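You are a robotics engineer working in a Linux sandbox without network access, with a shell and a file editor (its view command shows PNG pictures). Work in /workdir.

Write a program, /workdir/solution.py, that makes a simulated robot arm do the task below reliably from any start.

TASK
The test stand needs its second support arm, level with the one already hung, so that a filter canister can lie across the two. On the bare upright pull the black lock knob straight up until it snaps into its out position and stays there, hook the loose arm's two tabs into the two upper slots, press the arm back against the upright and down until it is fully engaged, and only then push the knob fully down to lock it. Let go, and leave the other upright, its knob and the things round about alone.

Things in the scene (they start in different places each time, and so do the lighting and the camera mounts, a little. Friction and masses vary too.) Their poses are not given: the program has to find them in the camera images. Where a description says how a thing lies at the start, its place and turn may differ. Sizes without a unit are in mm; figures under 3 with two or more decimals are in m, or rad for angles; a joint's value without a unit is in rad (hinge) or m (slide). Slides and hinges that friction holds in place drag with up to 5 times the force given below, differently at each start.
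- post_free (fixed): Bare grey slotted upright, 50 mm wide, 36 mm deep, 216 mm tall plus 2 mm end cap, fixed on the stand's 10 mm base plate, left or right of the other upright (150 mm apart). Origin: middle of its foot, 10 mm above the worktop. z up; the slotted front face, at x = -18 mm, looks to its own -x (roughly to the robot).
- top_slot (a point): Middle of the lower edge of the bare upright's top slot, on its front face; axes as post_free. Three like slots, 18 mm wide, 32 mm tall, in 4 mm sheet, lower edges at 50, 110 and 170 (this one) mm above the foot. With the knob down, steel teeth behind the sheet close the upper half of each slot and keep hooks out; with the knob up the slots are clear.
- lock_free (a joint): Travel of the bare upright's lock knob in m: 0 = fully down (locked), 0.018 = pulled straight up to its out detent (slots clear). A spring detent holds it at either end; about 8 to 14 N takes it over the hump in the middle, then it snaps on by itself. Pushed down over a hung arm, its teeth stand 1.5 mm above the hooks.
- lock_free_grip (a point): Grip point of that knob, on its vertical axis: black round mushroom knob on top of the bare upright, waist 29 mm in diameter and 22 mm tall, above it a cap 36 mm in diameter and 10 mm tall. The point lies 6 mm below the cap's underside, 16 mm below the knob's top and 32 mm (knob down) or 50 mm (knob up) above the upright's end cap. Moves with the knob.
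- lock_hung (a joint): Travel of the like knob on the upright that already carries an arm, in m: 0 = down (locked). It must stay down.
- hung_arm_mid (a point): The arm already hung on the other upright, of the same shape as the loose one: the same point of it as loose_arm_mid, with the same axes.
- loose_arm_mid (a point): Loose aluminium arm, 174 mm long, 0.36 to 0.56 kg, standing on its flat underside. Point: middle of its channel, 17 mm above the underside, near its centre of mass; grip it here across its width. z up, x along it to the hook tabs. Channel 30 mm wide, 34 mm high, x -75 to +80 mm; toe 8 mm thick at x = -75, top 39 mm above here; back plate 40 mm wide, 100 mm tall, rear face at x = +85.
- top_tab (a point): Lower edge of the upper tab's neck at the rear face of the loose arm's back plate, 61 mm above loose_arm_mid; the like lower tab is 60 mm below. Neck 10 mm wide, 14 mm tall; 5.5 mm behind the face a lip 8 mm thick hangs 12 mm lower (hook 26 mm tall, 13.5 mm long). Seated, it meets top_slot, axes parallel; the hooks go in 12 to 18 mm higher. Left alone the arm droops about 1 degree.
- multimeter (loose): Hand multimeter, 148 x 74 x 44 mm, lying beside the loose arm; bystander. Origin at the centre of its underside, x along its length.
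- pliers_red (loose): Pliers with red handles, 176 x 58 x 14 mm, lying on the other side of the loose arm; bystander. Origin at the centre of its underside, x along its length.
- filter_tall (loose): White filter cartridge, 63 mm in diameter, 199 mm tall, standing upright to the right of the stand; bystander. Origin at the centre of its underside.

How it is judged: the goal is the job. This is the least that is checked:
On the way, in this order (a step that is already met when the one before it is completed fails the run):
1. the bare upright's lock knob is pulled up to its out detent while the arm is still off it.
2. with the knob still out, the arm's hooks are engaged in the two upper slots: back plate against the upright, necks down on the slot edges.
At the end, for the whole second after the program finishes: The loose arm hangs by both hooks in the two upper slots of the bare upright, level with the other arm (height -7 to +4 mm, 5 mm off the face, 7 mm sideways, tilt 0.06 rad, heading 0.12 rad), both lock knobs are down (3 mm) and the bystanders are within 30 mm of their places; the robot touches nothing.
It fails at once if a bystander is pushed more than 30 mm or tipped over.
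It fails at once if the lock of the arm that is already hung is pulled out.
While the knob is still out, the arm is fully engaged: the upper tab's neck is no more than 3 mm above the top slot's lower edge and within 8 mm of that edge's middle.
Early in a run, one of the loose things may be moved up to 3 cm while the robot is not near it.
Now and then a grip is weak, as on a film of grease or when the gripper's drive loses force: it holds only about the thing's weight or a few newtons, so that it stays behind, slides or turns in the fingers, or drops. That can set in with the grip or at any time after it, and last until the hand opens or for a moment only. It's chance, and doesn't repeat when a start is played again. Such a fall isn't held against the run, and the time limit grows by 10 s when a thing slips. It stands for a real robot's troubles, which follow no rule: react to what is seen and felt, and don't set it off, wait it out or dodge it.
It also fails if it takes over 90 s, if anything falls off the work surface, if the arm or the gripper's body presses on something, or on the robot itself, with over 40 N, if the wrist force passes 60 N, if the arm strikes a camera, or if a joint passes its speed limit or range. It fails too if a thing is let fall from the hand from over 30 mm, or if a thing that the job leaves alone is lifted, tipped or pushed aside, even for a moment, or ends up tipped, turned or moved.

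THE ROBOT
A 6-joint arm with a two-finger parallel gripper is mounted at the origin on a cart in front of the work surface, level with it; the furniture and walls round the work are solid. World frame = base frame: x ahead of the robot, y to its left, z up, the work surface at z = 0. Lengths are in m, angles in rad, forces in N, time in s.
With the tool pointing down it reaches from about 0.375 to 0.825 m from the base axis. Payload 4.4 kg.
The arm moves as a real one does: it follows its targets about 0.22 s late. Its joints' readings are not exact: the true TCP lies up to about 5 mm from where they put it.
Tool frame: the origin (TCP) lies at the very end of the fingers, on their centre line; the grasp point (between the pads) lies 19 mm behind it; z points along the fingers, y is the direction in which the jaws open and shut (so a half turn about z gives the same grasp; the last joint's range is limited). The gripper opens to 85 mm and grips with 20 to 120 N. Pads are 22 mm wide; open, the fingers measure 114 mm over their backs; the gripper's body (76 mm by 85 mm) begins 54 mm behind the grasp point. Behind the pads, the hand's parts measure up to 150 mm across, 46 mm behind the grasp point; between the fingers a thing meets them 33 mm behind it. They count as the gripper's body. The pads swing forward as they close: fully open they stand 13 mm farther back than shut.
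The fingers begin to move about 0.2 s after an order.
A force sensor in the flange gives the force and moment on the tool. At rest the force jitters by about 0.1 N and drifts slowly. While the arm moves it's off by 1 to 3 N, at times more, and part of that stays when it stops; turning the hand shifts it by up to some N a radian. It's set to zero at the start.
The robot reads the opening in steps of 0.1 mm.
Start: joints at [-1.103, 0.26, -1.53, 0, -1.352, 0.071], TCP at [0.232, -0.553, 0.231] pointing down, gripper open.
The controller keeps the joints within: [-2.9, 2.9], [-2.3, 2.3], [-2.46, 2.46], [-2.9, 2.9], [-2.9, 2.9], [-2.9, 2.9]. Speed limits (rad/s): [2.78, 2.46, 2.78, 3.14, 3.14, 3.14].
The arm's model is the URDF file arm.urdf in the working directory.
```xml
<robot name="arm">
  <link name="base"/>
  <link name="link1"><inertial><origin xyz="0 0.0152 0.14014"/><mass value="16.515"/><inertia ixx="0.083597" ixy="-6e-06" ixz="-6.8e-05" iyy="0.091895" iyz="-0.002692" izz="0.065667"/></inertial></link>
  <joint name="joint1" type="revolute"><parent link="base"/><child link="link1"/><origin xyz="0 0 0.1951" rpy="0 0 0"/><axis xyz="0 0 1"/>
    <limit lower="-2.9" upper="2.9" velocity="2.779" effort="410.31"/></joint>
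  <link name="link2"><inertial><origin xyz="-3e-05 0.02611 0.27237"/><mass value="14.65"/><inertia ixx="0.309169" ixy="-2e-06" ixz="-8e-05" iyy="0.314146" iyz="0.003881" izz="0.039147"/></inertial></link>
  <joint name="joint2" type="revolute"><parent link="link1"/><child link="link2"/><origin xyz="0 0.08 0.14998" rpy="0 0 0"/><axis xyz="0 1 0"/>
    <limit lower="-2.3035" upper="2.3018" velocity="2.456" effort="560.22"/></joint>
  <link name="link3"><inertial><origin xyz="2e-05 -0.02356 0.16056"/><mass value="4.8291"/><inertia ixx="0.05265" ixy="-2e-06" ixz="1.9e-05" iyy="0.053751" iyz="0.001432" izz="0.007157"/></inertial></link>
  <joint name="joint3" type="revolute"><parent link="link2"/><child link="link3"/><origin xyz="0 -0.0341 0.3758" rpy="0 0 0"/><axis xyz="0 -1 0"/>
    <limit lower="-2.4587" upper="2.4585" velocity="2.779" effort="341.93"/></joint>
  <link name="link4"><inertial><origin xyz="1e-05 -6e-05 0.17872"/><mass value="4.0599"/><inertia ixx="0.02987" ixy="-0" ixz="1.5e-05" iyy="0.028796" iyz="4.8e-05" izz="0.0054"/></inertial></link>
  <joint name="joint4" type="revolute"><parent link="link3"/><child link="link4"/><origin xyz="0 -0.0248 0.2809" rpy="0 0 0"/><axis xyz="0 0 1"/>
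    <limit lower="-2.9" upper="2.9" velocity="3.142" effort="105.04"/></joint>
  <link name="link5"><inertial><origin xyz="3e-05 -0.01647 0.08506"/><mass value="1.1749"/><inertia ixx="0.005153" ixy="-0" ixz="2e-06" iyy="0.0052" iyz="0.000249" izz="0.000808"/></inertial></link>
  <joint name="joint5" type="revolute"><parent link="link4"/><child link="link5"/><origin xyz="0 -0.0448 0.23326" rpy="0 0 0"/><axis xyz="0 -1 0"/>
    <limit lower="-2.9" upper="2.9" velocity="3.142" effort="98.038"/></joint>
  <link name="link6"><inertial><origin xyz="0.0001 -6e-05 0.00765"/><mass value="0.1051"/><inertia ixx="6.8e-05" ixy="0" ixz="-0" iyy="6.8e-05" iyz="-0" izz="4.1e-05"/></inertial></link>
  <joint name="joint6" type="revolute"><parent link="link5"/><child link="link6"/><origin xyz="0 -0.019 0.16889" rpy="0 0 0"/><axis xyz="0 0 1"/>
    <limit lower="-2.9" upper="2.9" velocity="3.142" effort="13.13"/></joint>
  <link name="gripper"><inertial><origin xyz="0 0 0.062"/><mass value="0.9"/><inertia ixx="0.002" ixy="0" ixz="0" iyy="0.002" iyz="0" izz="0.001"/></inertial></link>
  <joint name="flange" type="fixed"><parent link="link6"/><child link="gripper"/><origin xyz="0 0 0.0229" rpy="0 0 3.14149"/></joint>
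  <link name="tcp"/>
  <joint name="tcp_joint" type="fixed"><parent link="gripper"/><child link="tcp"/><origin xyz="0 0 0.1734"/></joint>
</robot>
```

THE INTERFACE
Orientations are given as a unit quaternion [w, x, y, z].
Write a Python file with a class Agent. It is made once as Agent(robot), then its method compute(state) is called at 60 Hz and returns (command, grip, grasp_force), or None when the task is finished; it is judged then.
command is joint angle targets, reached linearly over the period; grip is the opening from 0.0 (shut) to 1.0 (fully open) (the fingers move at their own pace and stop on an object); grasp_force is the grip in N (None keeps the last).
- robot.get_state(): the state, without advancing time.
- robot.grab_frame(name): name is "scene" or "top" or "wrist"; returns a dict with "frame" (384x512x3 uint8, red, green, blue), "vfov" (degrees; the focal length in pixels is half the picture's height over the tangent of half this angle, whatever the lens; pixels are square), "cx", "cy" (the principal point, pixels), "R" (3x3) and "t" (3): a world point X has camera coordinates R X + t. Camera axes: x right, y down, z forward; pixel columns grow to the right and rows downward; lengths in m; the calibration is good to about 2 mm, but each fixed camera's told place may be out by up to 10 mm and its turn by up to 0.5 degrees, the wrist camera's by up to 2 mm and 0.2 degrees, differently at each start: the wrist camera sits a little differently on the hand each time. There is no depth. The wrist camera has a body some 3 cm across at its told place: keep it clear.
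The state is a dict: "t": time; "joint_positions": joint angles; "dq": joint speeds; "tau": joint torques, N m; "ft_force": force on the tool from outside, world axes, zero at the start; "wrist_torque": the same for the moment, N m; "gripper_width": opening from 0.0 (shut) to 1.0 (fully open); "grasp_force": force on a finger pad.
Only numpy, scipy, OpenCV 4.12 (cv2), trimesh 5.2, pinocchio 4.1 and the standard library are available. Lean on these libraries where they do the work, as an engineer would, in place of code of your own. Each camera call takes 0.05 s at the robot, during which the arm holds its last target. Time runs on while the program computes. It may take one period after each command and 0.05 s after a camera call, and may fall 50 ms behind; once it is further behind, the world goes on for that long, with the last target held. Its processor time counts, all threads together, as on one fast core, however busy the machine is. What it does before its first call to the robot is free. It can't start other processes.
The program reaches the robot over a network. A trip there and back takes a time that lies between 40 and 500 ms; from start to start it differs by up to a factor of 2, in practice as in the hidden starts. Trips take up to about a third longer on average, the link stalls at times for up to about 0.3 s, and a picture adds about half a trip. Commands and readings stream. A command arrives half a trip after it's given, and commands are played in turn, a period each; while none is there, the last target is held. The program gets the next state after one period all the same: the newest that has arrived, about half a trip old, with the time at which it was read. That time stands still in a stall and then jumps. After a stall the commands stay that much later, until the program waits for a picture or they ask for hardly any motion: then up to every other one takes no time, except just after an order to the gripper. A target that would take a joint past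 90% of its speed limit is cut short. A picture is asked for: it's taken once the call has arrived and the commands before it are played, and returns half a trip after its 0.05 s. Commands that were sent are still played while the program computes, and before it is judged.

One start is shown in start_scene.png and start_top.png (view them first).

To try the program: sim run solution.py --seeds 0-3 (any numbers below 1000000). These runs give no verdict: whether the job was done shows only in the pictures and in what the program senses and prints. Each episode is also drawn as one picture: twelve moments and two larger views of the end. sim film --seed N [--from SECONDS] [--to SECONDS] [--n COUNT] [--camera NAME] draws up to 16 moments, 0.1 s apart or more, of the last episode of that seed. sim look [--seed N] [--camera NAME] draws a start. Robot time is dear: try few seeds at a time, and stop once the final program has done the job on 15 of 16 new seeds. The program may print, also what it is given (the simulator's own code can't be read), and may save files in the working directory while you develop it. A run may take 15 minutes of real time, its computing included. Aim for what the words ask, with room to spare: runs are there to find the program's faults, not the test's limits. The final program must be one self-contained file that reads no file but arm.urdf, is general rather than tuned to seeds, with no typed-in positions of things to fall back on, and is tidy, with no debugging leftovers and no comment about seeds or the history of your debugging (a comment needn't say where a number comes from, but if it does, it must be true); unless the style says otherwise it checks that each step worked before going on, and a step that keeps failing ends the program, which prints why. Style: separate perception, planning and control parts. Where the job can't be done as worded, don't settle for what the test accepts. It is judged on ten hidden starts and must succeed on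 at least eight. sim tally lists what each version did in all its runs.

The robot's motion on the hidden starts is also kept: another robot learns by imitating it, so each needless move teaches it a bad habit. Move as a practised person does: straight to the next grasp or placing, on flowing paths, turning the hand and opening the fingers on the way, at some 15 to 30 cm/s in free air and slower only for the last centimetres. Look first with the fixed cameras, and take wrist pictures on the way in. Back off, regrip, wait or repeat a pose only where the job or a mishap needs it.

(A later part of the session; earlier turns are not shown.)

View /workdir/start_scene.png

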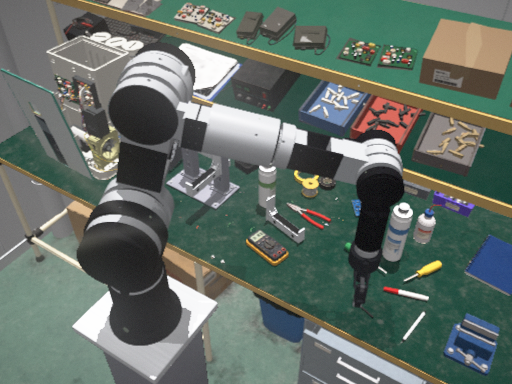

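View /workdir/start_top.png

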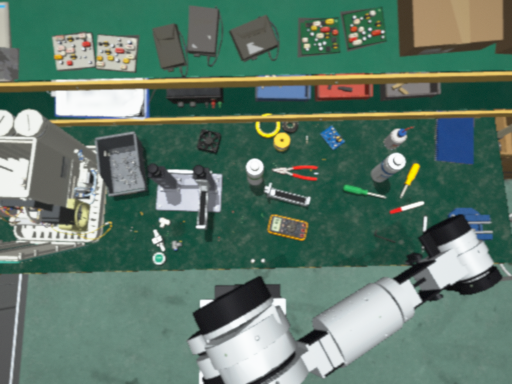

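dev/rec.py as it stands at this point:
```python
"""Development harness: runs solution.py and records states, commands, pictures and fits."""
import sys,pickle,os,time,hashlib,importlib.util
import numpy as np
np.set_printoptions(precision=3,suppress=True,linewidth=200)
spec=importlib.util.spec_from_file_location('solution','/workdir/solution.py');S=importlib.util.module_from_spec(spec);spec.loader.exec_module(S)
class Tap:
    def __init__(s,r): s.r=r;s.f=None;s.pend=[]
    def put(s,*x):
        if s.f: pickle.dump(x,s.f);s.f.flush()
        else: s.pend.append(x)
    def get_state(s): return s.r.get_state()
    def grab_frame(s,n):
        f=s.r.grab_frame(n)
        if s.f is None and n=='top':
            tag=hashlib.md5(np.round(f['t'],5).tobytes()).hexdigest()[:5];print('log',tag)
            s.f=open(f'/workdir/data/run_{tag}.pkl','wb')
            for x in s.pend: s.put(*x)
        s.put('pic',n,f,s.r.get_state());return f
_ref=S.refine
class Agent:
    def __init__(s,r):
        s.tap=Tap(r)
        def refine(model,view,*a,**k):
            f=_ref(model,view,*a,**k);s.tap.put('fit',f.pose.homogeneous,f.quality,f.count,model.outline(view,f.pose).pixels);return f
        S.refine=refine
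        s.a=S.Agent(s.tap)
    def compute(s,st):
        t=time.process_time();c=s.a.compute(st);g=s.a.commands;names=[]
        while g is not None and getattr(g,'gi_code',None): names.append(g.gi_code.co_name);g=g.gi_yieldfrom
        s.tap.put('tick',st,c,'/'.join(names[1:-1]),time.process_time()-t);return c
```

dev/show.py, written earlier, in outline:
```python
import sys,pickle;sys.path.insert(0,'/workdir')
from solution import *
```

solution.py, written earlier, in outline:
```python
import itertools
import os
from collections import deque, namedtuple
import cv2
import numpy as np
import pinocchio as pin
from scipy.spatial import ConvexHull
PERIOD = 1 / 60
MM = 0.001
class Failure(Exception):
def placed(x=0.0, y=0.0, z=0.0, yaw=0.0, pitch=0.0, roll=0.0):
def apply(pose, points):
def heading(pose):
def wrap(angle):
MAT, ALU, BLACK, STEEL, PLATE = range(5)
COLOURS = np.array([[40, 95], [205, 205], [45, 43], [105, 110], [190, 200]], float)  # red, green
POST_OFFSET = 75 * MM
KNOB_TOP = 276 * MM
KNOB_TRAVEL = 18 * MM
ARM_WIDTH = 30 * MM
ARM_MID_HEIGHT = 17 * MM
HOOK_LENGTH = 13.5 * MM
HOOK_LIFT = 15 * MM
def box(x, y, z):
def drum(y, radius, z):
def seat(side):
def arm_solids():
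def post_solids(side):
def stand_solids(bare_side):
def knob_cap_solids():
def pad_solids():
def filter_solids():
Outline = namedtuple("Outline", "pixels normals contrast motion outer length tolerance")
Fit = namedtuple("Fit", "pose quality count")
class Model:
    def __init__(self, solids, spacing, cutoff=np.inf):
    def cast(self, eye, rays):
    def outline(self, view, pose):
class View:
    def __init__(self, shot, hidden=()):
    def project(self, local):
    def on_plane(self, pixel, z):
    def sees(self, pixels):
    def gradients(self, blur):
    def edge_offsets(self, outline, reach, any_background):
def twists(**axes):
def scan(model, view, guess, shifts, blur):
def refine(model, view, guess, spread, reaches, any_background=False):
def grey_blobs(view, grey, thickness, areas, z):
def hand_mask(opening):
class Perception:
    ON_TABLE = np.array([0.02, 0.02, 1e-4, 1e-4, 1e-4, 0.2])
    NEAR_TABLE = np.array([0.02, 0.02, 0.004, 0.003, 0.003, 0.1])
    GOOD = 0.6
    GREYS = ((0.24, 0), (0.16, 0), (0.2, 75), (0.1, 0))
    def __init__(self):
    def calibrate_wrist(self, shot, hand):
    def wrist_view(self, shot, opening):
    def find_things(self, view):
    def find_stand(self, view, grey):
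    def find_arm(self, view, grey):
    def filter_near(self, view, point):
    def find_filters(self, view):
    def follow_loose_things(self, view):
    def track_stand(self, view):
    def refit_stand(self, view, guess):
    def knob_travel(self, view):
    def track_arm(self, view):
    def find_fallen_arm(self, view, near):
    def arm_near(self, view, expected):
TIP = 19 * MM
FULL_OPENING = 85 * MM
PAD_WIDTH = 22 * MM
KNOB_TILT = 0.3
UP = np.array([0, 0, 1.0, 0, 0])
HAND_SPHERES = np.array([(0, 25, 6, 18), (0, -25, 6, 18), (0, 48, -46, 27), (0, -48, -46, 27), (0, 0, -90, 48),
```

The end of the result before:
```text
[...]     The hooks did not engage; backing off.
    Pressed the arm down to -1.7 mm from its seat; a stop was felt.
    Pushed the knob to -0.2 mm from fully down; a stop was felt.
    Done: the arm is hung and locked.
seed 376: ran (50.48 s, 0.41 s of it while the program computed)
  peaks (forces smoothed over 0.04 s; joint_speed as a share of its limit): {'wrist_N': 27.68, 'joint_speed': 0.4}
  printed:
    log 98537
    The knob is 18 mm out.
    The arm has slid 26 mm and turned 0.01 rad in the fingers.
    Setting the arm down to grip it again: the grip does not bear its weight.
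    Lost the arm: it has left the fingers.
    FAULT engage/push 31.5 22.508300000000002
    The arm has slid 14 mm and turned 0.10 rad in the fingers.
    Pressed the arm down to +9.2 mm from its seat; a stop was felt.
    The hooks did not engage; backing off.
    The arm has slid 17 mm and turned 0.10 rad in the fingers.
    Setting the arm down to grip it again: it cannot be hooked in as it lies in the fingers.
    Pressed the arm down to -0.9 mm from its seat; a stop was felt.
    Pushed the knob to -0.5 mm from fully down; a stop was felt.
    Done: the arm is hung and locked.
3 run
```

```bash
cd /workdir && python dev/show.py 98537 11 15 6 | grep -E "^1[1-4]\." | cut -c1-200 | sed 's/hang_arm.bring_arm.//' | head -30; cp solution.py dev/v5.py; sim run solution.py --seeds 600-607 | grep -v drawn
```

```text
11.03 pick/approach/until [ 0.45  -0.299  0.102 -0.346  0.002] [ 15.7 -15.1 -29.7] F [-0.8  2.5  0.4] M [-0.02  0.04 -0.08] w 50.5 g 0 cpu 0
11.13 pick/approach/until [ 0.456 -0.306  0.096 -0.344  0.007] [ 10.   -8.2 -35.2] F [-0.3  2.2  0.4] M [-0.02  0.01 -0.07] w 49.0 g 0 cpu 0
11.23 pick/approach/until [ 0.463 -0.311  0.086 -0.341  0.009] [  3.3  -3.5 -37.9] F [0.7 1.9 0.5] M [-0.01 -0.01 -0.06] w 49.0 g 0 cpu 0
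11.33 pick/approach/until [ 0.466 -0.313  0.073 -0.339  0.006] [  0.1  -1.6 -36.2] F [0.3 1.9 0.8] M [-0.02 -0.02 -0.07] w 49.0 g 0 cpu 0
11.43 pick/approach/until [ 0.466 -0.313  0.059 -0.339  0.   ] [  0.2  -1.4 -31.2] F [0.3 3.  0.6] M [-0.    0.03 -0.07] w 49.0 g 0 cpu 0
11.53 pick/approach/until [ 0.467 -0.314  0.046 -0.339  0.   ] [ -0.6  -0.6 -20.6] F [0.4 3.2 0.9] M [-0.01  0.03 -0.07] w 49.0 g 0 cpu 0
11.63 pick/approach/until [ 0.468 -0.314  0.037 -0.339  0.001] [ -1.4   0.2 -11.4] F [-0.5  1.9  0.5] M [ 0.01  0.02 -0.05] w 49.0 g 0 cpu 0
11.69 pick/grip/until [ 0.468 -0.315  0.033 -0.339  0.001] [-1.7  0.4 -7.4] F [-0.3  2.   0.7] M [-0.01  0.01 -0.07] w 49.0 g 0 cpu 0
11.73 pick/grip/until [ 0.468 -0.315  0.031 -0.339  0.001] [-1.7  0.5 -5.4] F [-0.1  2.3  0.5] M [ 0.    0.03 -0.05] w 49.0 g 0 cpu 0
11.82 pick/grip/until [ 0.469 -0.315  0.029 -0.339  0.002] [-2.1  0.8 -3.1] F [0.1 1.9 0.1] M [ 0.    0.01 -0.06] w 49.0 g 0 cpu 1
11.93 pick/grip/until [ 0.469 -0.315  0.028 -0.339  0.004] [-2.5  1.  -2.7] F [0.  2.4 0.2] M [-0.02 -0.01 -0.07] w 49.0 g 0 cpu 0
12.03 pick/grip/until [ 0.468 -0.315  0.027 -0.339  0.003] [-1.5  0.5 -1.8] F [-0.1  2.2  0.5] M [ 0.01  0.01 -0.07] w 38.3 g 0 cpu 1
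12.13 pick/grip/until [ 0.468 -0.314  0.027 -0.339  0.002] [-1.1  0.3 -1.5] F [ 1.4  1.8 25.3] M [ 0.08 -0.25 -0.07] w 29.5 g 33 cpu 0
12.15 carry/until [ 0.468 -0.314  0.027 -0.339  0.002] [-1.1  0.3 -1.5] F [ 1.6  3.  27. ] M [ 0.37 -0.35 -0.07] w 29.5 g 33 cpu 110
12.41 carry/until [ 0.467 -0.314  0.027 -0.339  0.002] [-1.   0.2 -0.8] F [ 0.3  2.4 -1.3] M [ 0.07 -0.05 -0.06] w 29.3 g 32 cpu 0
12.52 carry/until [ 0.467 -0.314  0.027 -0.339  0.002] [-1.   0.2  4.7] F [ 0.1  2.4 -1.2] M [ 0.08 -0.04 -0.06] w 29.3 g 32 cpu 0
12.62 carry/until [ 0.467 -0.314  0.027 -0.339  0.002] [-1.   0.2 17.5] F [ 0.2  2.3 -1.4] M [ 0.07 -0.04 -0.07] w 29.3 g 32 cpu 0
12.72 carry/until [ 0.467 -0.314  0.027 -0.339  0.002] [-1.3  0.3 32.7] F [ 0.8  1.7 -3.6] M [-0.04 -0.13 -0.06] w 29.3 g 32 cpu 0
12.81 carry/until [ 0.464 -0.313  0.03  -0.339 -0.007] [-1.9  0.8 47.8] F [ 0.3  2.7 -3.7] M [-0.05 -0.   -0.07] w 29.3 g 32 cpu 1
12.91 carry/until [ 0.462 -0.311  0.04  -0.334 -0.013] [-7.6  7.9 58.5] F [-0.2  2.3 -4.4] M [-0.05 -0.02 -0.1 ] w 29.1 g 32 cpu 0
12.93 set_down/play/until [ 0.462 -0.311  0.044 -0.33  -0.012] [-8.8  9.8 58.2] F [-0.5  1.8 -4.8] M [-0.03 -0.01 -0.1 ] w 28.9 g 32 cpu 43
13.07 hang_arm/let_go/release/until [ 0.462 -0.311  0.074 -0.258 -0.001] [-10.5  12.2  32.3] F [-0.4  2.8  0.8] M [-0.   -0.03 -0.08] w 14.2 g 0 cpu 0
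13.13 hang_arm/let_go/release/until [ 0.461 -0.311  0.086 -0.225  0.006] [-14.4  21.   32.5] F [0.8 3.3 1.2] M [-0.   -0.01 -0.08] w 4.8 g 0 cpu 0
13.22 hang_arm/let_go/release/until [ 0.459 -0.309  0.099 -0.18   0.014] [-15.7  28.6  29.1] F [0.1 1.8 0.9] M [-0.05 -0.01 -0.07] w 0.0 g 0 cpu 0
13.34 hang_arm/let_go/release/until [ 0.452 -0.302  0.111 -0.089  0.008] [-9.3 22.4 19.4] F [-0.8  2.1  0.2] M [-0.02  0.01 -0.07] w 1.4 g 0 cpu 0
13.43 hang_arm/let_go/release/until [ 0.448 -0.294  0.119 -0.024  0.006] [-4.9 14.6 11.1] F [-1.6  3.9 -0.2] M [ 0.02  0.04 -0.09] w 13.3 g 0 cpu 0
13.54 hang_arm/let_go/release/until [ 0.446 -0.287  0.13   0.032  0.011] [-2.6  7.8  0.1] F [-1.5  3.9  0.4] M [ 0.03 -0.   -0.08] w 30.6 g 0 cpu 0
13.62 hang_arm/find_arm_again/approach/until [ 0.445 -0.285  0.134  0.052  0.013] [-2.4  5.7 -4. ] F [-0.8  3.3  0.8] M [ 0.01  0.01 -0.11] w 43.0 g 0 cpu 0
13.63 hang_arm/find_arm_again/approach/until [ 0.445 -0.285  0.135  0.053  0.013] [-2.4  5.5 -4.2] F [-0.6  3.3  0.4] M [ 0.01  0.   -0.1 ] w 44.3 g 0 cpu 0
13.74 hang_arm/find_arm_again/approach/until [ 0.445 -0.283  0.134  0.065  0.01 ] [-2.   3.4 -1.6] F [-0.7  2.9  0.1] M [-0.01 -0.01 -0.07] w 54.0 g 0 cpu 0
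seed 600: ran (29.98 s, 0.29 s of it while the program computed)
  peaks (forces smoothed over 0.04 s; joint_speed as a share of its limit): {'wrist_N': 30.06, 'joint_speed': 0.71}
  printed:
    The knob is 17 mm out.
    The arm has slid 26 mm and turned 0.01 rad in the fingers.
    Setting the arm down to grip it again: the grip does not bear its weight.
    Lost the arm: it has left the fingers.
    The arm has slid 8 mm and turned 0.00 rad in the fingers.
    Pressed the arm down to +0.5 mm from its seat; a stop was felt.
    Pushed the knob to -0.3 mm from fully down; a stop was felt.
    Done: the arm is hung and locked.
seed 601: ran (25.16 s, 0.25 s of it while the program computed)
  peaks (forces smoothed over 0.04 s; joint_speed as a share of its limit): {'wrist_N': 26.54, 'joint_speed': 0.64}
  printed:
    The knob is 17 mm out.
    Pressed the arm down to -1.2 mm from its seat; a stop was felt.
    Pushed the knob to +0.3 mm from fully down; a stop was felt.
    Done: the arm is hung and locked.
seed 602: ran (27.87 s, 0.3 s of it while the program computed)
  peaks (forces smoothed over 0.04 s; joint_speed as a share of its limit): {'wrist_N': 24.62, 'joint_speed': 0.46}
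  printed:
    The knob is 18 mm out.
    Pressed the arm down to -0.0 mm from its seat; a stop was felt.
    Pushed the knob to -0.3 mm from fully down; a stop was felt.
    Done: the arm is hung and locked.
seed 603: ran (25.41 s, 0.33 s of it while the program computed)
  peaks (forces smoothed over 0.04 s; joint_speed as a share of its limit): {'wrist_N': 29.23, 'joint_speed': 0.24}
  printed:
    The knob is 18 mm out.
    Pressed the arm down to -0.2 mm from its seat; a stop was felt.
    Pushed the knob to +0.1 mm from fully down; a stop was felt.
    Done: the arm is hung and locked.
seed 604: ran (30.5 s, 0.29 s of it while the program computed)
  peaks (forces smoothed over 0.04 s; joint_speed as a share of its limit): {'wrist_N': 43.22, 'joint_speed': 0.51}
  printed:
    The knob is 18 mm out.
    The arm has slid 24 mm and turned 0.00 rad in the fingers.
    Setting the arm down to grip it again: the grip does not bear its weight.
    Lost the arm: it has left the fingers.
    Pressed the arm down to -1.3 mm from its seat; a stop was felt.
    Pushed the knob to +0.2 mm from fully down; a stop was felt.
    Done: the arm is hung and locked.
seed 605: ran (27.96 s, 0.32 s of it while the program computed)
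  peaks (forces smoothed over 0.04 s; joint_speed as a share of its limit): {'wrist_N': 32.71, 'joint_speed': 0.23}
  printed:
    The knob is 18 mm out.
    Lost the arm: the fingers have no firm hold on it.
    Pressed the arm down to -0.4 mm from its seat; a stop was felt.
    Pushed the knob to +0.0 mm from fully down; a stop was felt.
    Done: the arm is hung and locked.
seed 606: ran (26.09 s, 0.28 s of it while the program computed)
  peaks (forces smoothed over 0.04 s; joint_speed as a share of its limit): {'wrist_N': 32.59, 'joint_speed': 0.69}
  printed:
    The knob is 17 mm out.
    Pressed the arm down to -1.5 mm from its seat; a stop was felt.
    Pushed the knob to -0.1 mm from fully down; a stop was felt.
    Done: the arm is hung and locked.
seed 607: ran (14.03 s, 0.33 s of it while the program computed)
  peaks (forces smoothed over 0.04 s; joint_speed as a share of its limit): {'wrist_N': 30.05, 'joint_speed': 0.55}
  printed:
    The knob is 17 mm out.
    Stopped: found no clear path for the hand.
8 run
```

View /workdir/pics/film_261_607.png

```bash
cd /workdir && ls pics/*_607.png; sim run dev/rec.py --seeds 607 | tee /tmp/o; tag=$(grep -o 'log [0-9a-f]*' /tmp/o | cut -d' ' -f2); python dev/show.py $tag | cut -c1-200
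```

```text
The path /workdir/pics/film_261_607.png does not exist. Please provide a valid path.
```

```text
pics/film_263_607.png
seed 607: ran (14.02 s, 0.27 s of it while the program computed)
  peaks (forces smoothed over 0.04 s; joint_speed as a share of its limit): {'wrist_N': 29.4, 'joint_speed': 0.55}
  printed:
    log fd527
    The knob is 18 mm out.
    Stopped: found no clear path for the hand.
seed 607 drawn, picture: /workdir/pics/film_264_607.png
1 run
  PIC 0 wrist 0.1
     fit [ 0.231 -0.555  0.25 ] [ 3.142  0.001 -1.174] 0.68 216
  PIC 1 top 0.225
     fit [ 0.548  0.132 -0.   ] [ 0.    -0.    -0.223] 0.91 369
     fit [ 0.548  0.132 -0.   ] [ 0.    -0.    -0.223] 0.91 369
     fit [ 0.548  0.131 -0.   ] [ 0.    -0.    -0.224] 0.69 388
     fit [ 0.509 -0.273  0.017] [-0.    -0.     1.658] 0.87 348
     fit [ 0.509 -0.269  0.017] [ 0.    -0.    -1.489] 0.68 332
     fit [0.306 0.317 0.017] [-0.     0.     0.113] 0.28 329
0.00 pull_knob/approach/until [ 0.232 -0.553  0.25  -1.174 -0.001] [0. 0. 0.] F [0. 0. 0.] M [-0.01  0.   -0.01] w 84.9 g 0 cpu 586
  PIC 2 wrist 4.0417
     fit [0.552 0.129 0.001] [ 0.002 -0.    -0.211] 0.97 241
3.90 pull_knob/approach/until [ 0.528  0.18   0.322 -0.224  0.295] [34.9 25.1 -8.5] F [5.4 2.6 2.6] M [ 0.17  0.21 -0.3 ] w 84.9 g 0 cpu 59
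4.87 pull_knob/play/until [ 0.567  0.202  0.28  -0.209  0.298] [ 0.6  0.  -6.9] F [5.3 3.  1.5] M [ 0.15  0.26 -0.33] w 54.0 g 0 cpu 0
5.07 pull_knob/grip/until [ 0.567  0.202  0.273 -0.21   0.298] [0.3 0.  1.2] F [5.9 3.1 2.6] M [ 0.16  0.24 -0.3 ] w 54.0 g 0 cpu 0
5.53 pull_knob/push [ 0.568  0.201  0.274 -0.21   0.299] [-0.1  0.3  4.4] F [ 0.5  1.7 12.6] M [-0.23  0.58 -0.48] w 34.9 g 24 cpu 0
6.13 pull_knob [ 0.567  0.201  0.276 -0.211  0.298] [ 0.3  0.7 16. ] F [16.8 18.4 -8.5] M [ 3.03 -1.2   0.62] w 34.9 g 24 cpu 0
6.33 pull_knob/push [ 0.567  0.201  0.282 -0.211  0.299] [-0.   0.8  9.9] F [ 1.7 27.  -1.8] M [4.34 1.08 0.84] w 34.9 g 25 cpu 0
6.45 pull_knob [ 0.568  0.201  0.284 -0.211  0.3  ] [-0.1  0.9  9.1] F [-1.6 29.9 -0.3] M [4.83 1.53 0.97] w 34.9 g 25 cpu 1
6.65 pull_knob/push [ 0.567  0.201  0.285 -0.211  0.299] [-0.   0.9  8.1] F [ 1.4 28.2  0.5] M [4.53 1.09 0.89] w 34.9 g 25 cpu 0
7.67 pull_knob/release/until [ 0.568  0.201  0.291 -0.211  0.299] [-0.1  0.9 -0. ] F [-4.2 28.9  5.8] M [4.59 1.57 0.91] w 34.9 g 26 cpu 0
  PIC 3 wrist 8.3083
     fit [0.552 0.128 0.001] [ 0.002 -0.001 -0.212] 0.85 201
  PIC 4 top 8.475
     fit [ 0.509 -0.273  0.017] [-0.    -0.     1.659] 0.86 348
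8.08 hang_arm/bring_arm/pick/approach/until [ 0.567  0.201  0.292 -0.211  0.299] [-0.   1.1 -0.8] F [6.  2.8 1.7] M [ 0.1   0.2  -0.34] w 43.2 g 0 cpu 238
  PIC 5 wrist 11.2417
     fit [ 0.516 -0.279  0.017] [-0.002 -0.001  1.669] 0.97 311
11.12 hang_arm/bring_arm/pick/approach/until [ 0.516 -0.247  0.181  1.522  0.276] [ -2.9 -20.9 -73.7] F [-1.  12.1  3.1] M [-0.23  0.1  -0.46] w 54.0 g 0 cpu 60
12.10 hang_arm/bring_arm/pick/grip/until [ 0.515 -0.273  0.036  1.671  0.27 ] [ 0.8  0.7 -7.6] F [-2.5 13.3  1.8] M [-0.23  0.05 -0.48] w 49.0 g 0 cpu 1
  PIC 6 wrist 12.7083
     fit [ 0.517 -0.278  0.017] [-0.003 -0.008  1.673] 0.85 158
```

View /workdir/pics/m.png

```bash
cd /workdir && cat > dev/p607.py <<'E'
from show import *
import solution as S
K=Kinematics();W=Perception();P=Planner(K,W)
L=load('fd527');W.find_things(View([e for e in L if e[0]=='pic'][1][2]))
W.stand=placed(.552,.128,.001,-.212);W.arm=placed(.516,-.279,.017,1.669);W.worktop=0;print(W.filters,W.side)
hold=P.choose_hold(P.knob_grasp());pk,sw=P.grasping(hold);print(hand_pose(hold.inverse()),pk,P.hooking(hold,P.STANDOFF))
start,goal=pk+.045*UP,P.hooking(hold,P.STANDOFF)
cl=P.clearance
def c(curve,h,a):
    g=cl(curve,h,a)
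    if len(curve)>10:
        run=np.r_[0,np.cumsum(np.linalg.norm(np.diff(curve[:,:3],axis=0),axis=1))]
        lack=np.minimum(.025,np.minimum(g[0]+.1*run,g[-1]+.1*(run[-1]-run))-.005)-g
        print('L %.2f lack %.0f at %d'%(run[-1],lack.max()*1e3,lack.argmax()),''.join('.X'[not K.reaches(p,.02)] for p in curve),'rmin %.3f zmax %.2f'%(np.hypot(curve[:,0],curve[:,1]).min(),curve[:,2].max()))
    return g
P.clearance=c
P.transfer(start,goal,along(W.stand,-.045),hold)
E
cd dev && python p607.py 2>&1 | head -110; sed -n '/^class Kinematics/,/^class Planner/p' ../solution.py
```

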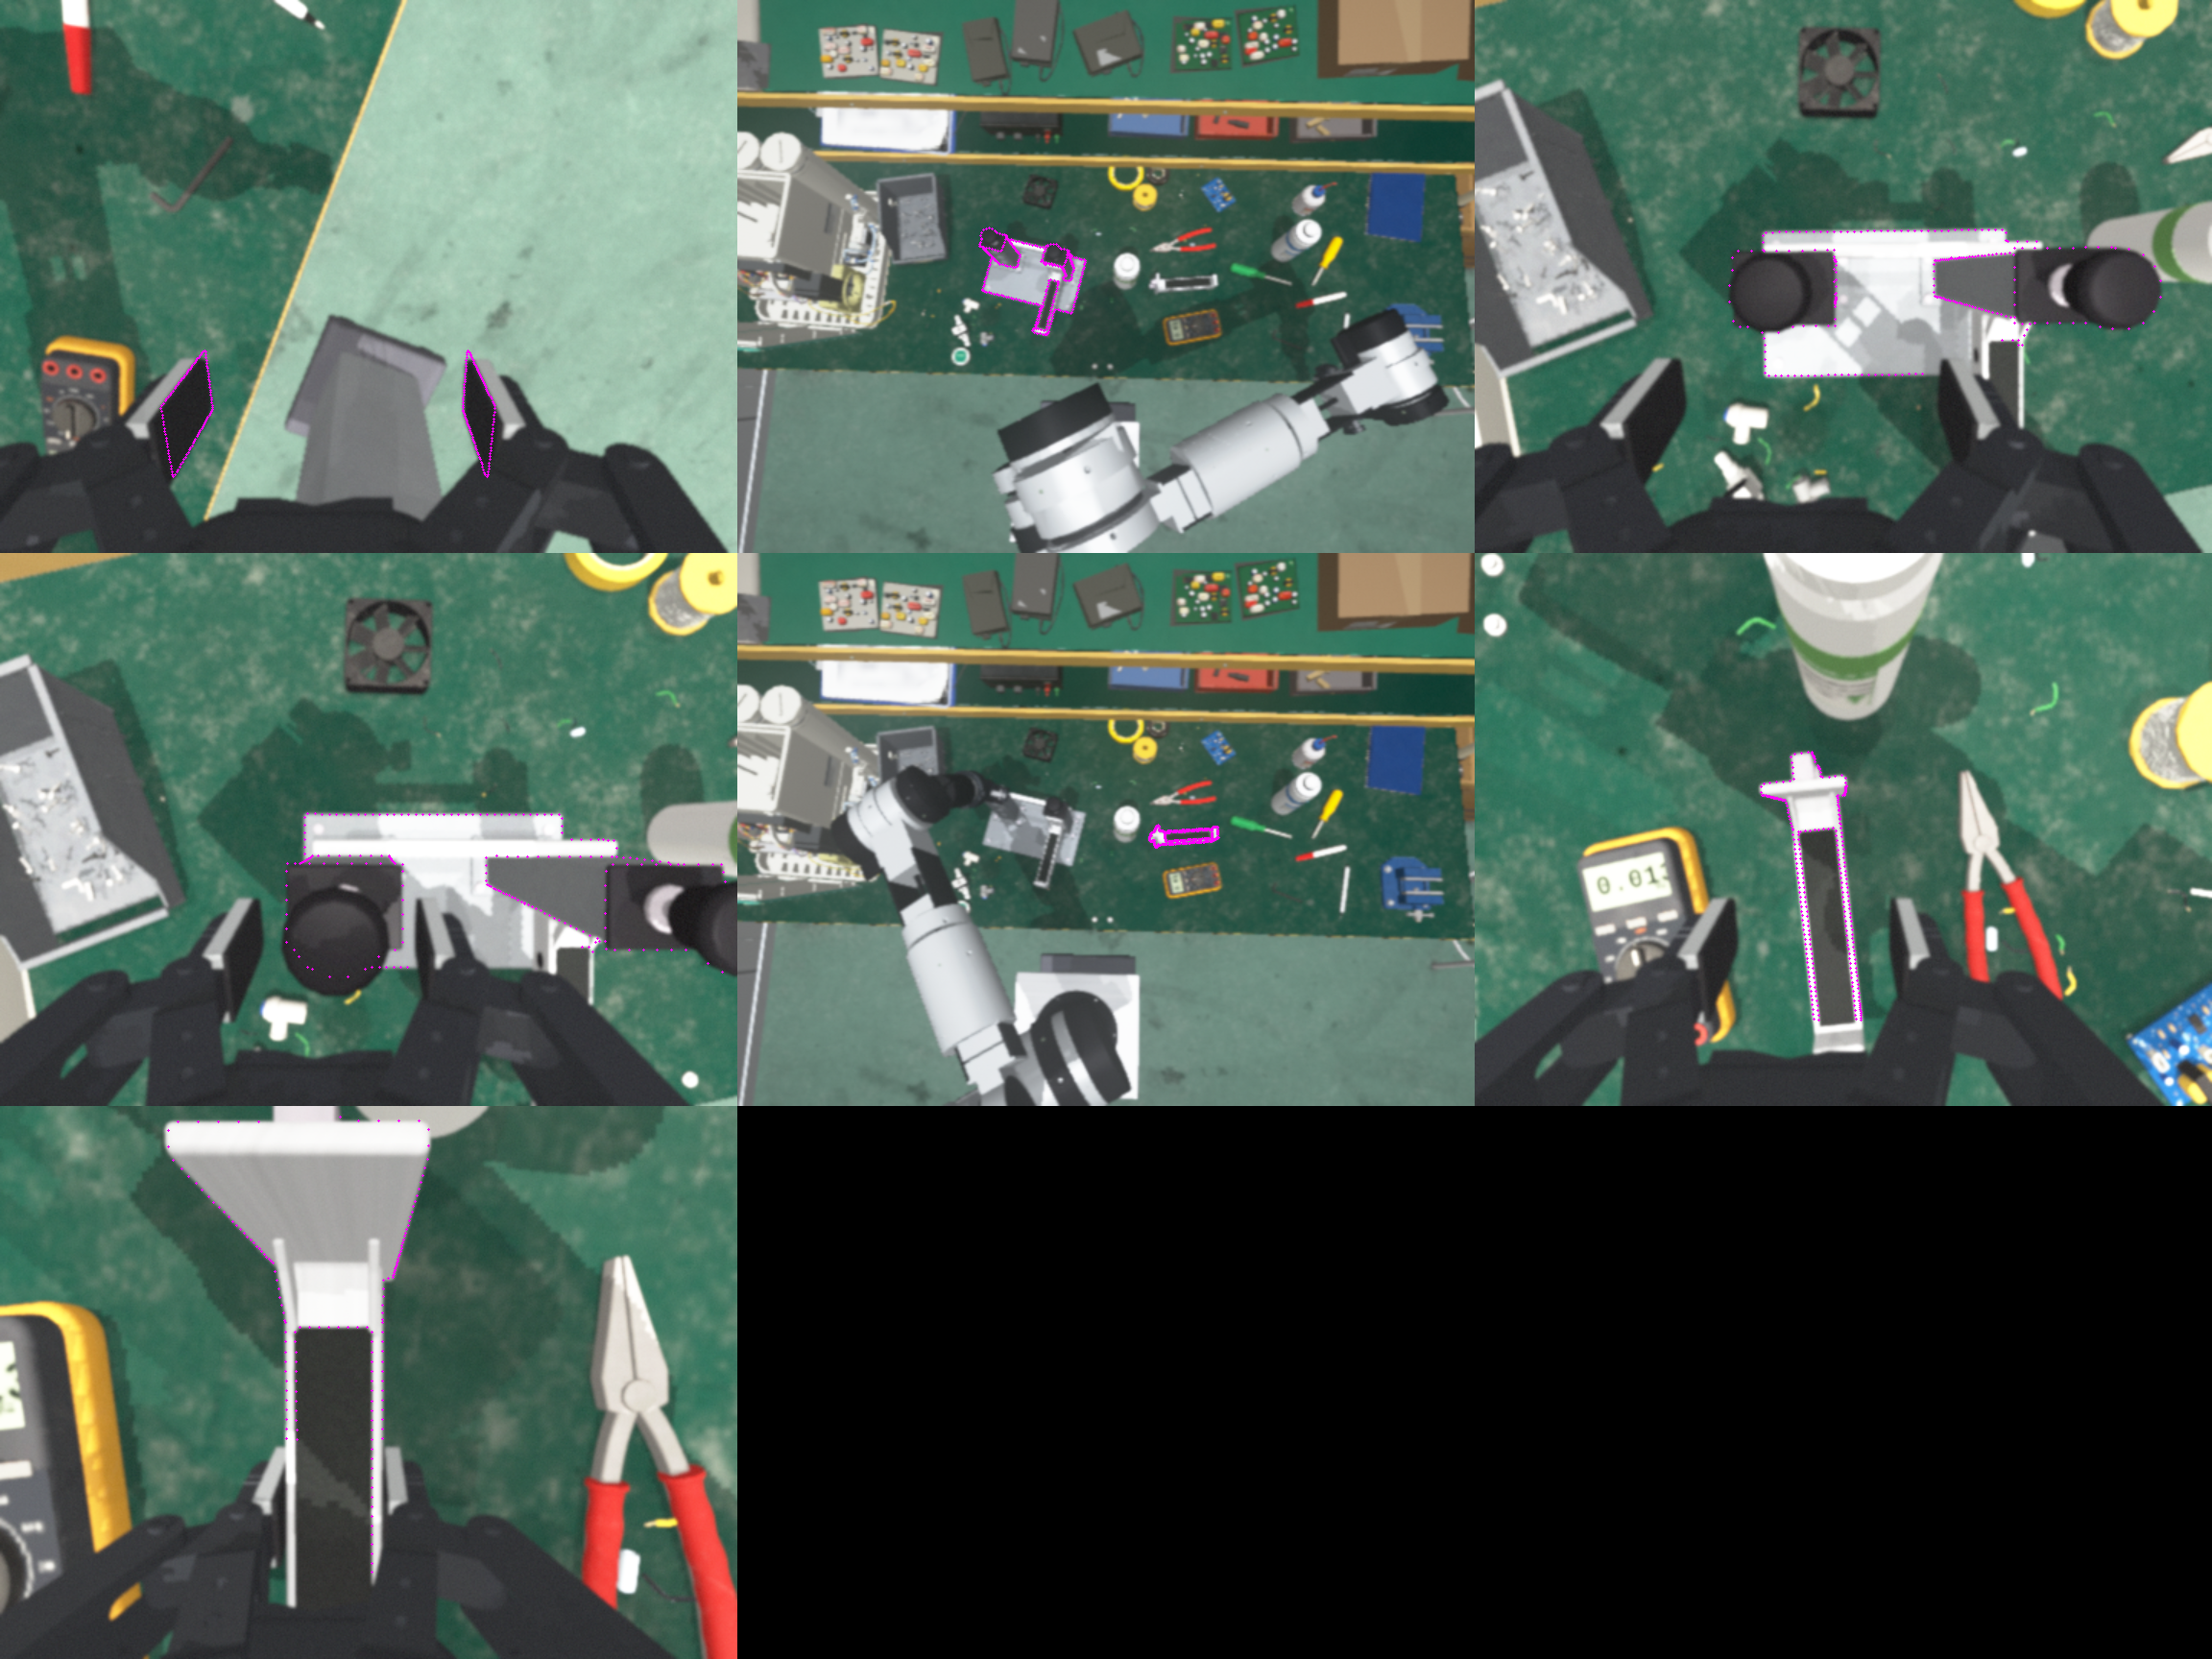

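```text
[array([ 0.527, -0.111])] 1
[0.007 0.    0.011 0.    0.27 ] [ 0.515 -0.272  0.028  1.669  0.27 ] [ 0.442  0.228  0.145 -0.212  0.27 ]
L 0.52 lack 52 at 12 ................................. rmin 0.452 zmax 0.15
L 0.52 lack 73 at 12 ................................. rmin 0.479 zmax 0.15
L 0.53 lack 52 at 12 ................................. rmin 0.452 zmax 0.16
L 0.53 lack 67 at 12 ................................. rmin 0.479 zmax 0.16
L 0.53 lack 52 at 13 ................................. rmin 0.452 zmax 0.15
L 0.53 lack 56 at 11 ................................. rmin 0.479 zmax 0.15
L 0.54 lack 52 at 13 ................................. rmin 0.452 zmax 0.16
L 0.54 lack 47 at 8 ................................. rmin 0.422 zmax 0.15
L 0.54 lack 52 at 13 ................................. rmin 0.479 zmax 0.16
L 0.54 lack 52 at 12 ................................. rmin 0.452 zmax 0.18
L 0.54 lack 47 at 19 ................................. rmin 0.422 zmax 0.16
L 0.55 lack 57 at 11 ................................. rmin 0.479 zmax 0.18
L 0.55 lack 47 at 8 ................................. rmin 0.422 zmax 0.15
L 0.55 lack 49 at 12 ................................. rmin 0.452 zmax 0.16
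L 0.55 lack 49 at 13 ................................. rmin 0.479 zmax 0.16
L 0.55 lack 47 at 8 ................................. rmin 0.422 zmax 0.16
L 0.56 lack 51 at 12 ................................. rmin 0.452 zmax 0.18
L 0.56 lack 47 at 8 ................................. rmin 0.422 zmax 0.18
L 0.56 lack 48 at 8 ................................. rmin 0.479 zmax 0.18
L 0.56 lack 48 at 8 ................................. rmin 0.452 zmax 0.18
L 0.56 lack 48 at 8 ................................. rmin 0.479 zmax 0.18
L 0.56 lack 47 at 7 ................................. rmin 0.422 zmax 0.16
L 0.57 lack 47 at 8 ................................. rmin 0.422 zmax 0.18
L 0.57 lack 52 at 12 ................................. rmin 0.452 zmax 0.21
L 0.57 lack 48 at 19 ..................XXXXX.......... rmin 0.391 zmax 0.15
L 0.57 lack 47 at 7 ................................. rmin 0.422 zmax 0.18
L 0.57 lack 49 at 13 ................................. rmin 0.479 zmax 0.21
L 0.58 lack 48 at 19 ..................XXXX........... rmin 0.391 zmax 0.16
L 0.58 lack 48 at 8 ................................. rmin 0.479 zmax 0.19
L 0.58 lack 48 at 8 ................................. rmin 0.452 zmax 0.19
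L 0.58 lack 48 at 19 ..................XXXX........... rmin 0.391 zmax 0.15
L 0.58 lack 48 at 8 ................................. rmin 0.452 zmax 0.20
L 0.58 lack 48 at 8 ................................. rmin 0.479 zmax 0.20
L 0.58 lack 38 at 18 ................................. rmin 0.391 zmax 0.16
L 0.58 lack 47 at 8 ................................. rmin 0.422 zmax 0.21
L 0.59 lack 48 at 8 ................................. rmin 0.452 zmax 0.22
L 0.59 lack 35 at 20 ................................. rmin 0.391 zmax 0.18
L 0.59 lack 48 at 8 ................................. rmin 0.452 zmax 0.20
L 0.59 lack 48 at 8 ................................. rmin 0.479 zmax 0.20
L 0.59 lack 47 at 7 ................................. rmin 0.422 zmax 0.20
L 0.59 lack 47 at 7 ................................. rmin 0.422 zmax 0.19
L 0.59 lack 48 at 8 ................................. rmin 0.479 zmax 0.22
L 0.59 lack 37 at 19 ....................X............ rmin 0.391 zmax 0.16
L 0.60 lack 31 at 20 ................................. rmin 0.391 zmax 0.18
L 0.60 lack 34 at 20 ................................. rmin 0.391 zmax 0.18
L 0.60 lack 47 at 8 ................................. rmin 0.422 zmax 0.22
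L 0.60 lack 47 at 9 ................................. rmin 0.422 zmax 0.20
L 0.61 lack 48 at 8 ................................. rmin 0.452 zmax 0.22
L 0.61 lack 48 at 8 ................................. rmin 0.479 zmax 0.22
L 0.61 lack 48 at 8 ................................. rmin 0.452 zmax 0.23
L 0.61 lack 23 at 8 ................................. rmin 0.391 zmax 0.21
L 0.61 lack 28 at 8 ................................. rmin 0.391 zmax 0.20
L 0.61 lack 48 at 8 ................................. rmin 0.479 zmax 0.23
L 0.61 lack 34 at 20 ................................. rmin 0.391 zmax 0.19
L 0.61 lack 48 at 8 ................................. rmin 0.452 zmax 0.25
L 0.62 lack 47 at 9 ................................. rmin 0.422 zmax 0.22
L 0.62 lack 47 at 7 ................................. rmin 0.422 zmax 0.23
L 0.62 lack 48 at 8 ................................. rmin 0.479 zmax 0.25
L 0.62 lack 48 at 18 ................................. rmin 0.479 zmax 0.23
L 0.62 lack 31 at 8 ................................. rmin 0.391 zmax 0.20
L 0.62 lack 47 at 7 ................................. rmin 0.452 zmax 0.23
L 0.62 lack 25 at 8 ................................. rmin 0.391 zmax 0.22
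L 0.63 lack 47 at 8 ................................. rmin 0.422 zmax 0.25
L 0.63 lack 48 at 8 ................................. rmin 0.452 zmax 0.26
L 0.63 lack 47 at 7 ................................. rmin 0.422 zmax 0.23
L 0.63 lack 47 at 7 ................................. rmin 0.452 zmax 0.24
L 0.64 lack 48 at 18 ................................. rmin 0.479 zmax 0.24
L 0.64 lack 48 at 8 ................................. rmin 0.479 zmax 0.26
L 0.64 lack 31 at 8 ................................. rmin 0.391 zmax 0.22
L 0.64 lack 27 at 8 ................................. rmin 0.391 zmax 0.23
L 0.64 lack 48 at 8 ................................. rmin 0.452 zmax 0.25
L 0.64 lack 47 at 8 ................................. rmin 0.422 zmax 0.26
L 0.64 lack 48 at 8 ................................. rmin 0.479 zmax 0.25
L 0.64 lack 47 at 7 ................................. rmin 0.422 zmax 0.24
L 0.65 lack 47 at 7 ................................. rmin 0.422 zmax 0.25
L 0.65 lack 23 at 8 ................................. rmin 0.391 zmax 0.25
L 0.65 lack 34 at 8 ................................. rmin 0.391 zmax 0.23
L 0.66 lack 47 at 17 ................................. rmin 0.452 zmax 0.26
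L 0.66 lack 48 at 8 ................................. rmin 0.452 zmax 0.27
L 0.66 lack 48 at 17 ................................. rmin 0.479 zmax 0.26
L 0.66 lack 48 at 8 ................................. rmin 0.479 zmax 0.27
L 0.66 lack 24 at 8 ................................. rmin 0.391 zmax 0.26
L 0.66 lack 33 at 7 ................................. rmin 0.391 zmax 0.24
L 0.66 lack 42 at 7 ................................. rmin 0.422 zmax 0.26
L 0.67 lack 47 at 7 ................................. rmin 0.422 zmax 0.27
L 0.67 lack 30 at 8 ................................. rmin 0.391 zmax 0.25
L 0.68 lack 32 at 7 ................................. rmin 0.391 zmax 0.26
L 0.68 lack 27 at 8 ................................. rmin 0.391 zmax 0.27
L 0.69 lack 48 at 8 ................................. rmin 0.452 zmax 0.29
L 0.69 lack 47 at 17 ................................. rmin 0.452 zmax 0.29
L 0.69 lack 48 at 8 ................................. rmin 0.479 zmax 0.29
L 0.69 lack 48 at 17 ................................. rmin 0.479 zmax 0.29
L 0.70 lack 47 at 7 ................................. rmin 0.422 zmax 0.29
L 0.70 lack 41 at 6 ................................. rmin 0.422 zmax 0.29
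L 0.71 lack 30 at 8 ................................. rmin 0.391 zmax 0.29
L 0.71 lack 27 at 7 ................................. rmin 0.391 zmax 0.29
L 0.74 lack 42 at 6 ................................. rmin 0.452 zmax 0.32
L 0.74 lack 39 at 20 ................................. rmin 0.479 zmax 0.32
L 0.75 lack 39 at 6 ................................. rmin 0.422 zmax 0.32
L 0.76 lack 26 at 6 ................................. rmin 0.391 zmax 0.32
Traceback (most recent call last):
  File "/workdir/dev/p607.py", line 17, in <module>
    P.transfer(start,goal,along(W.stand,-.045),hold)
    ~~~~~~~~~~^^^^^^^^^^^^^^^^^^^^^^^^^^^^^^^^^^^^^^
  File "/workdir/solution.py", line 684, in transfer
    raise Failure("found no clear path for the hand")
solution.Failure: found no clear path for the hand
class Kinematics:
    def __init__(self):
        self.model = pin.buildModelFromUrdf(os.path.join(os.path.dirname(os.path.abspath(__file__)), "arm.urdf"))
        self.data = self.model.createData()
        self.tcp = self.model.getFrameId("tcp")

    def gravity(self, joints):
        return pin.computeGeneralizedGravity(self.model, self.data, joints).copy()

    def forward(self, joints):
        pin.framesForwardKinematics(self.model, self.data, joints)
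        return self.data.oMf[self.tcp] * placed(z=-TIP)

    def inverse(self, pose, joints, iterations=3):
        goal = hand_frame(pose) * placed(z=TIP)
        for _ in range(iterations):
            pin.framesForwardKinematics(self.model, self.data, joints)
            error = pin.log6(self.data.oMf[self.tcp].actInv(goal)).vector
            jacobian = pin.computeFrameJacobian(self.model, self.data, joints, self.tcp)
            step = np.linalg.solve(jacobian.T @ jacobian + 1e-6 * np.eye(6), jacobian.T @ error)
            joints = joints + step / max(1, np.abs(step).max() / 0.4)
        return joints

    def reaches(self, pose, margin=0.03):
        bearing = np.arctan2(pose[1], pose[0]) + 0.09
        joints = self.inverse(pose, np.array([bearing, -0.1, -1.9, 0, -1.2, bearing - pose[3]]), 8)
        return (np.all(np.abs(joints) < self.model.upperPositionLimit - margin)
                and np.linalg.norm(self.forward(joints).translation - pose[:3]) < MM)


class Planner:
```

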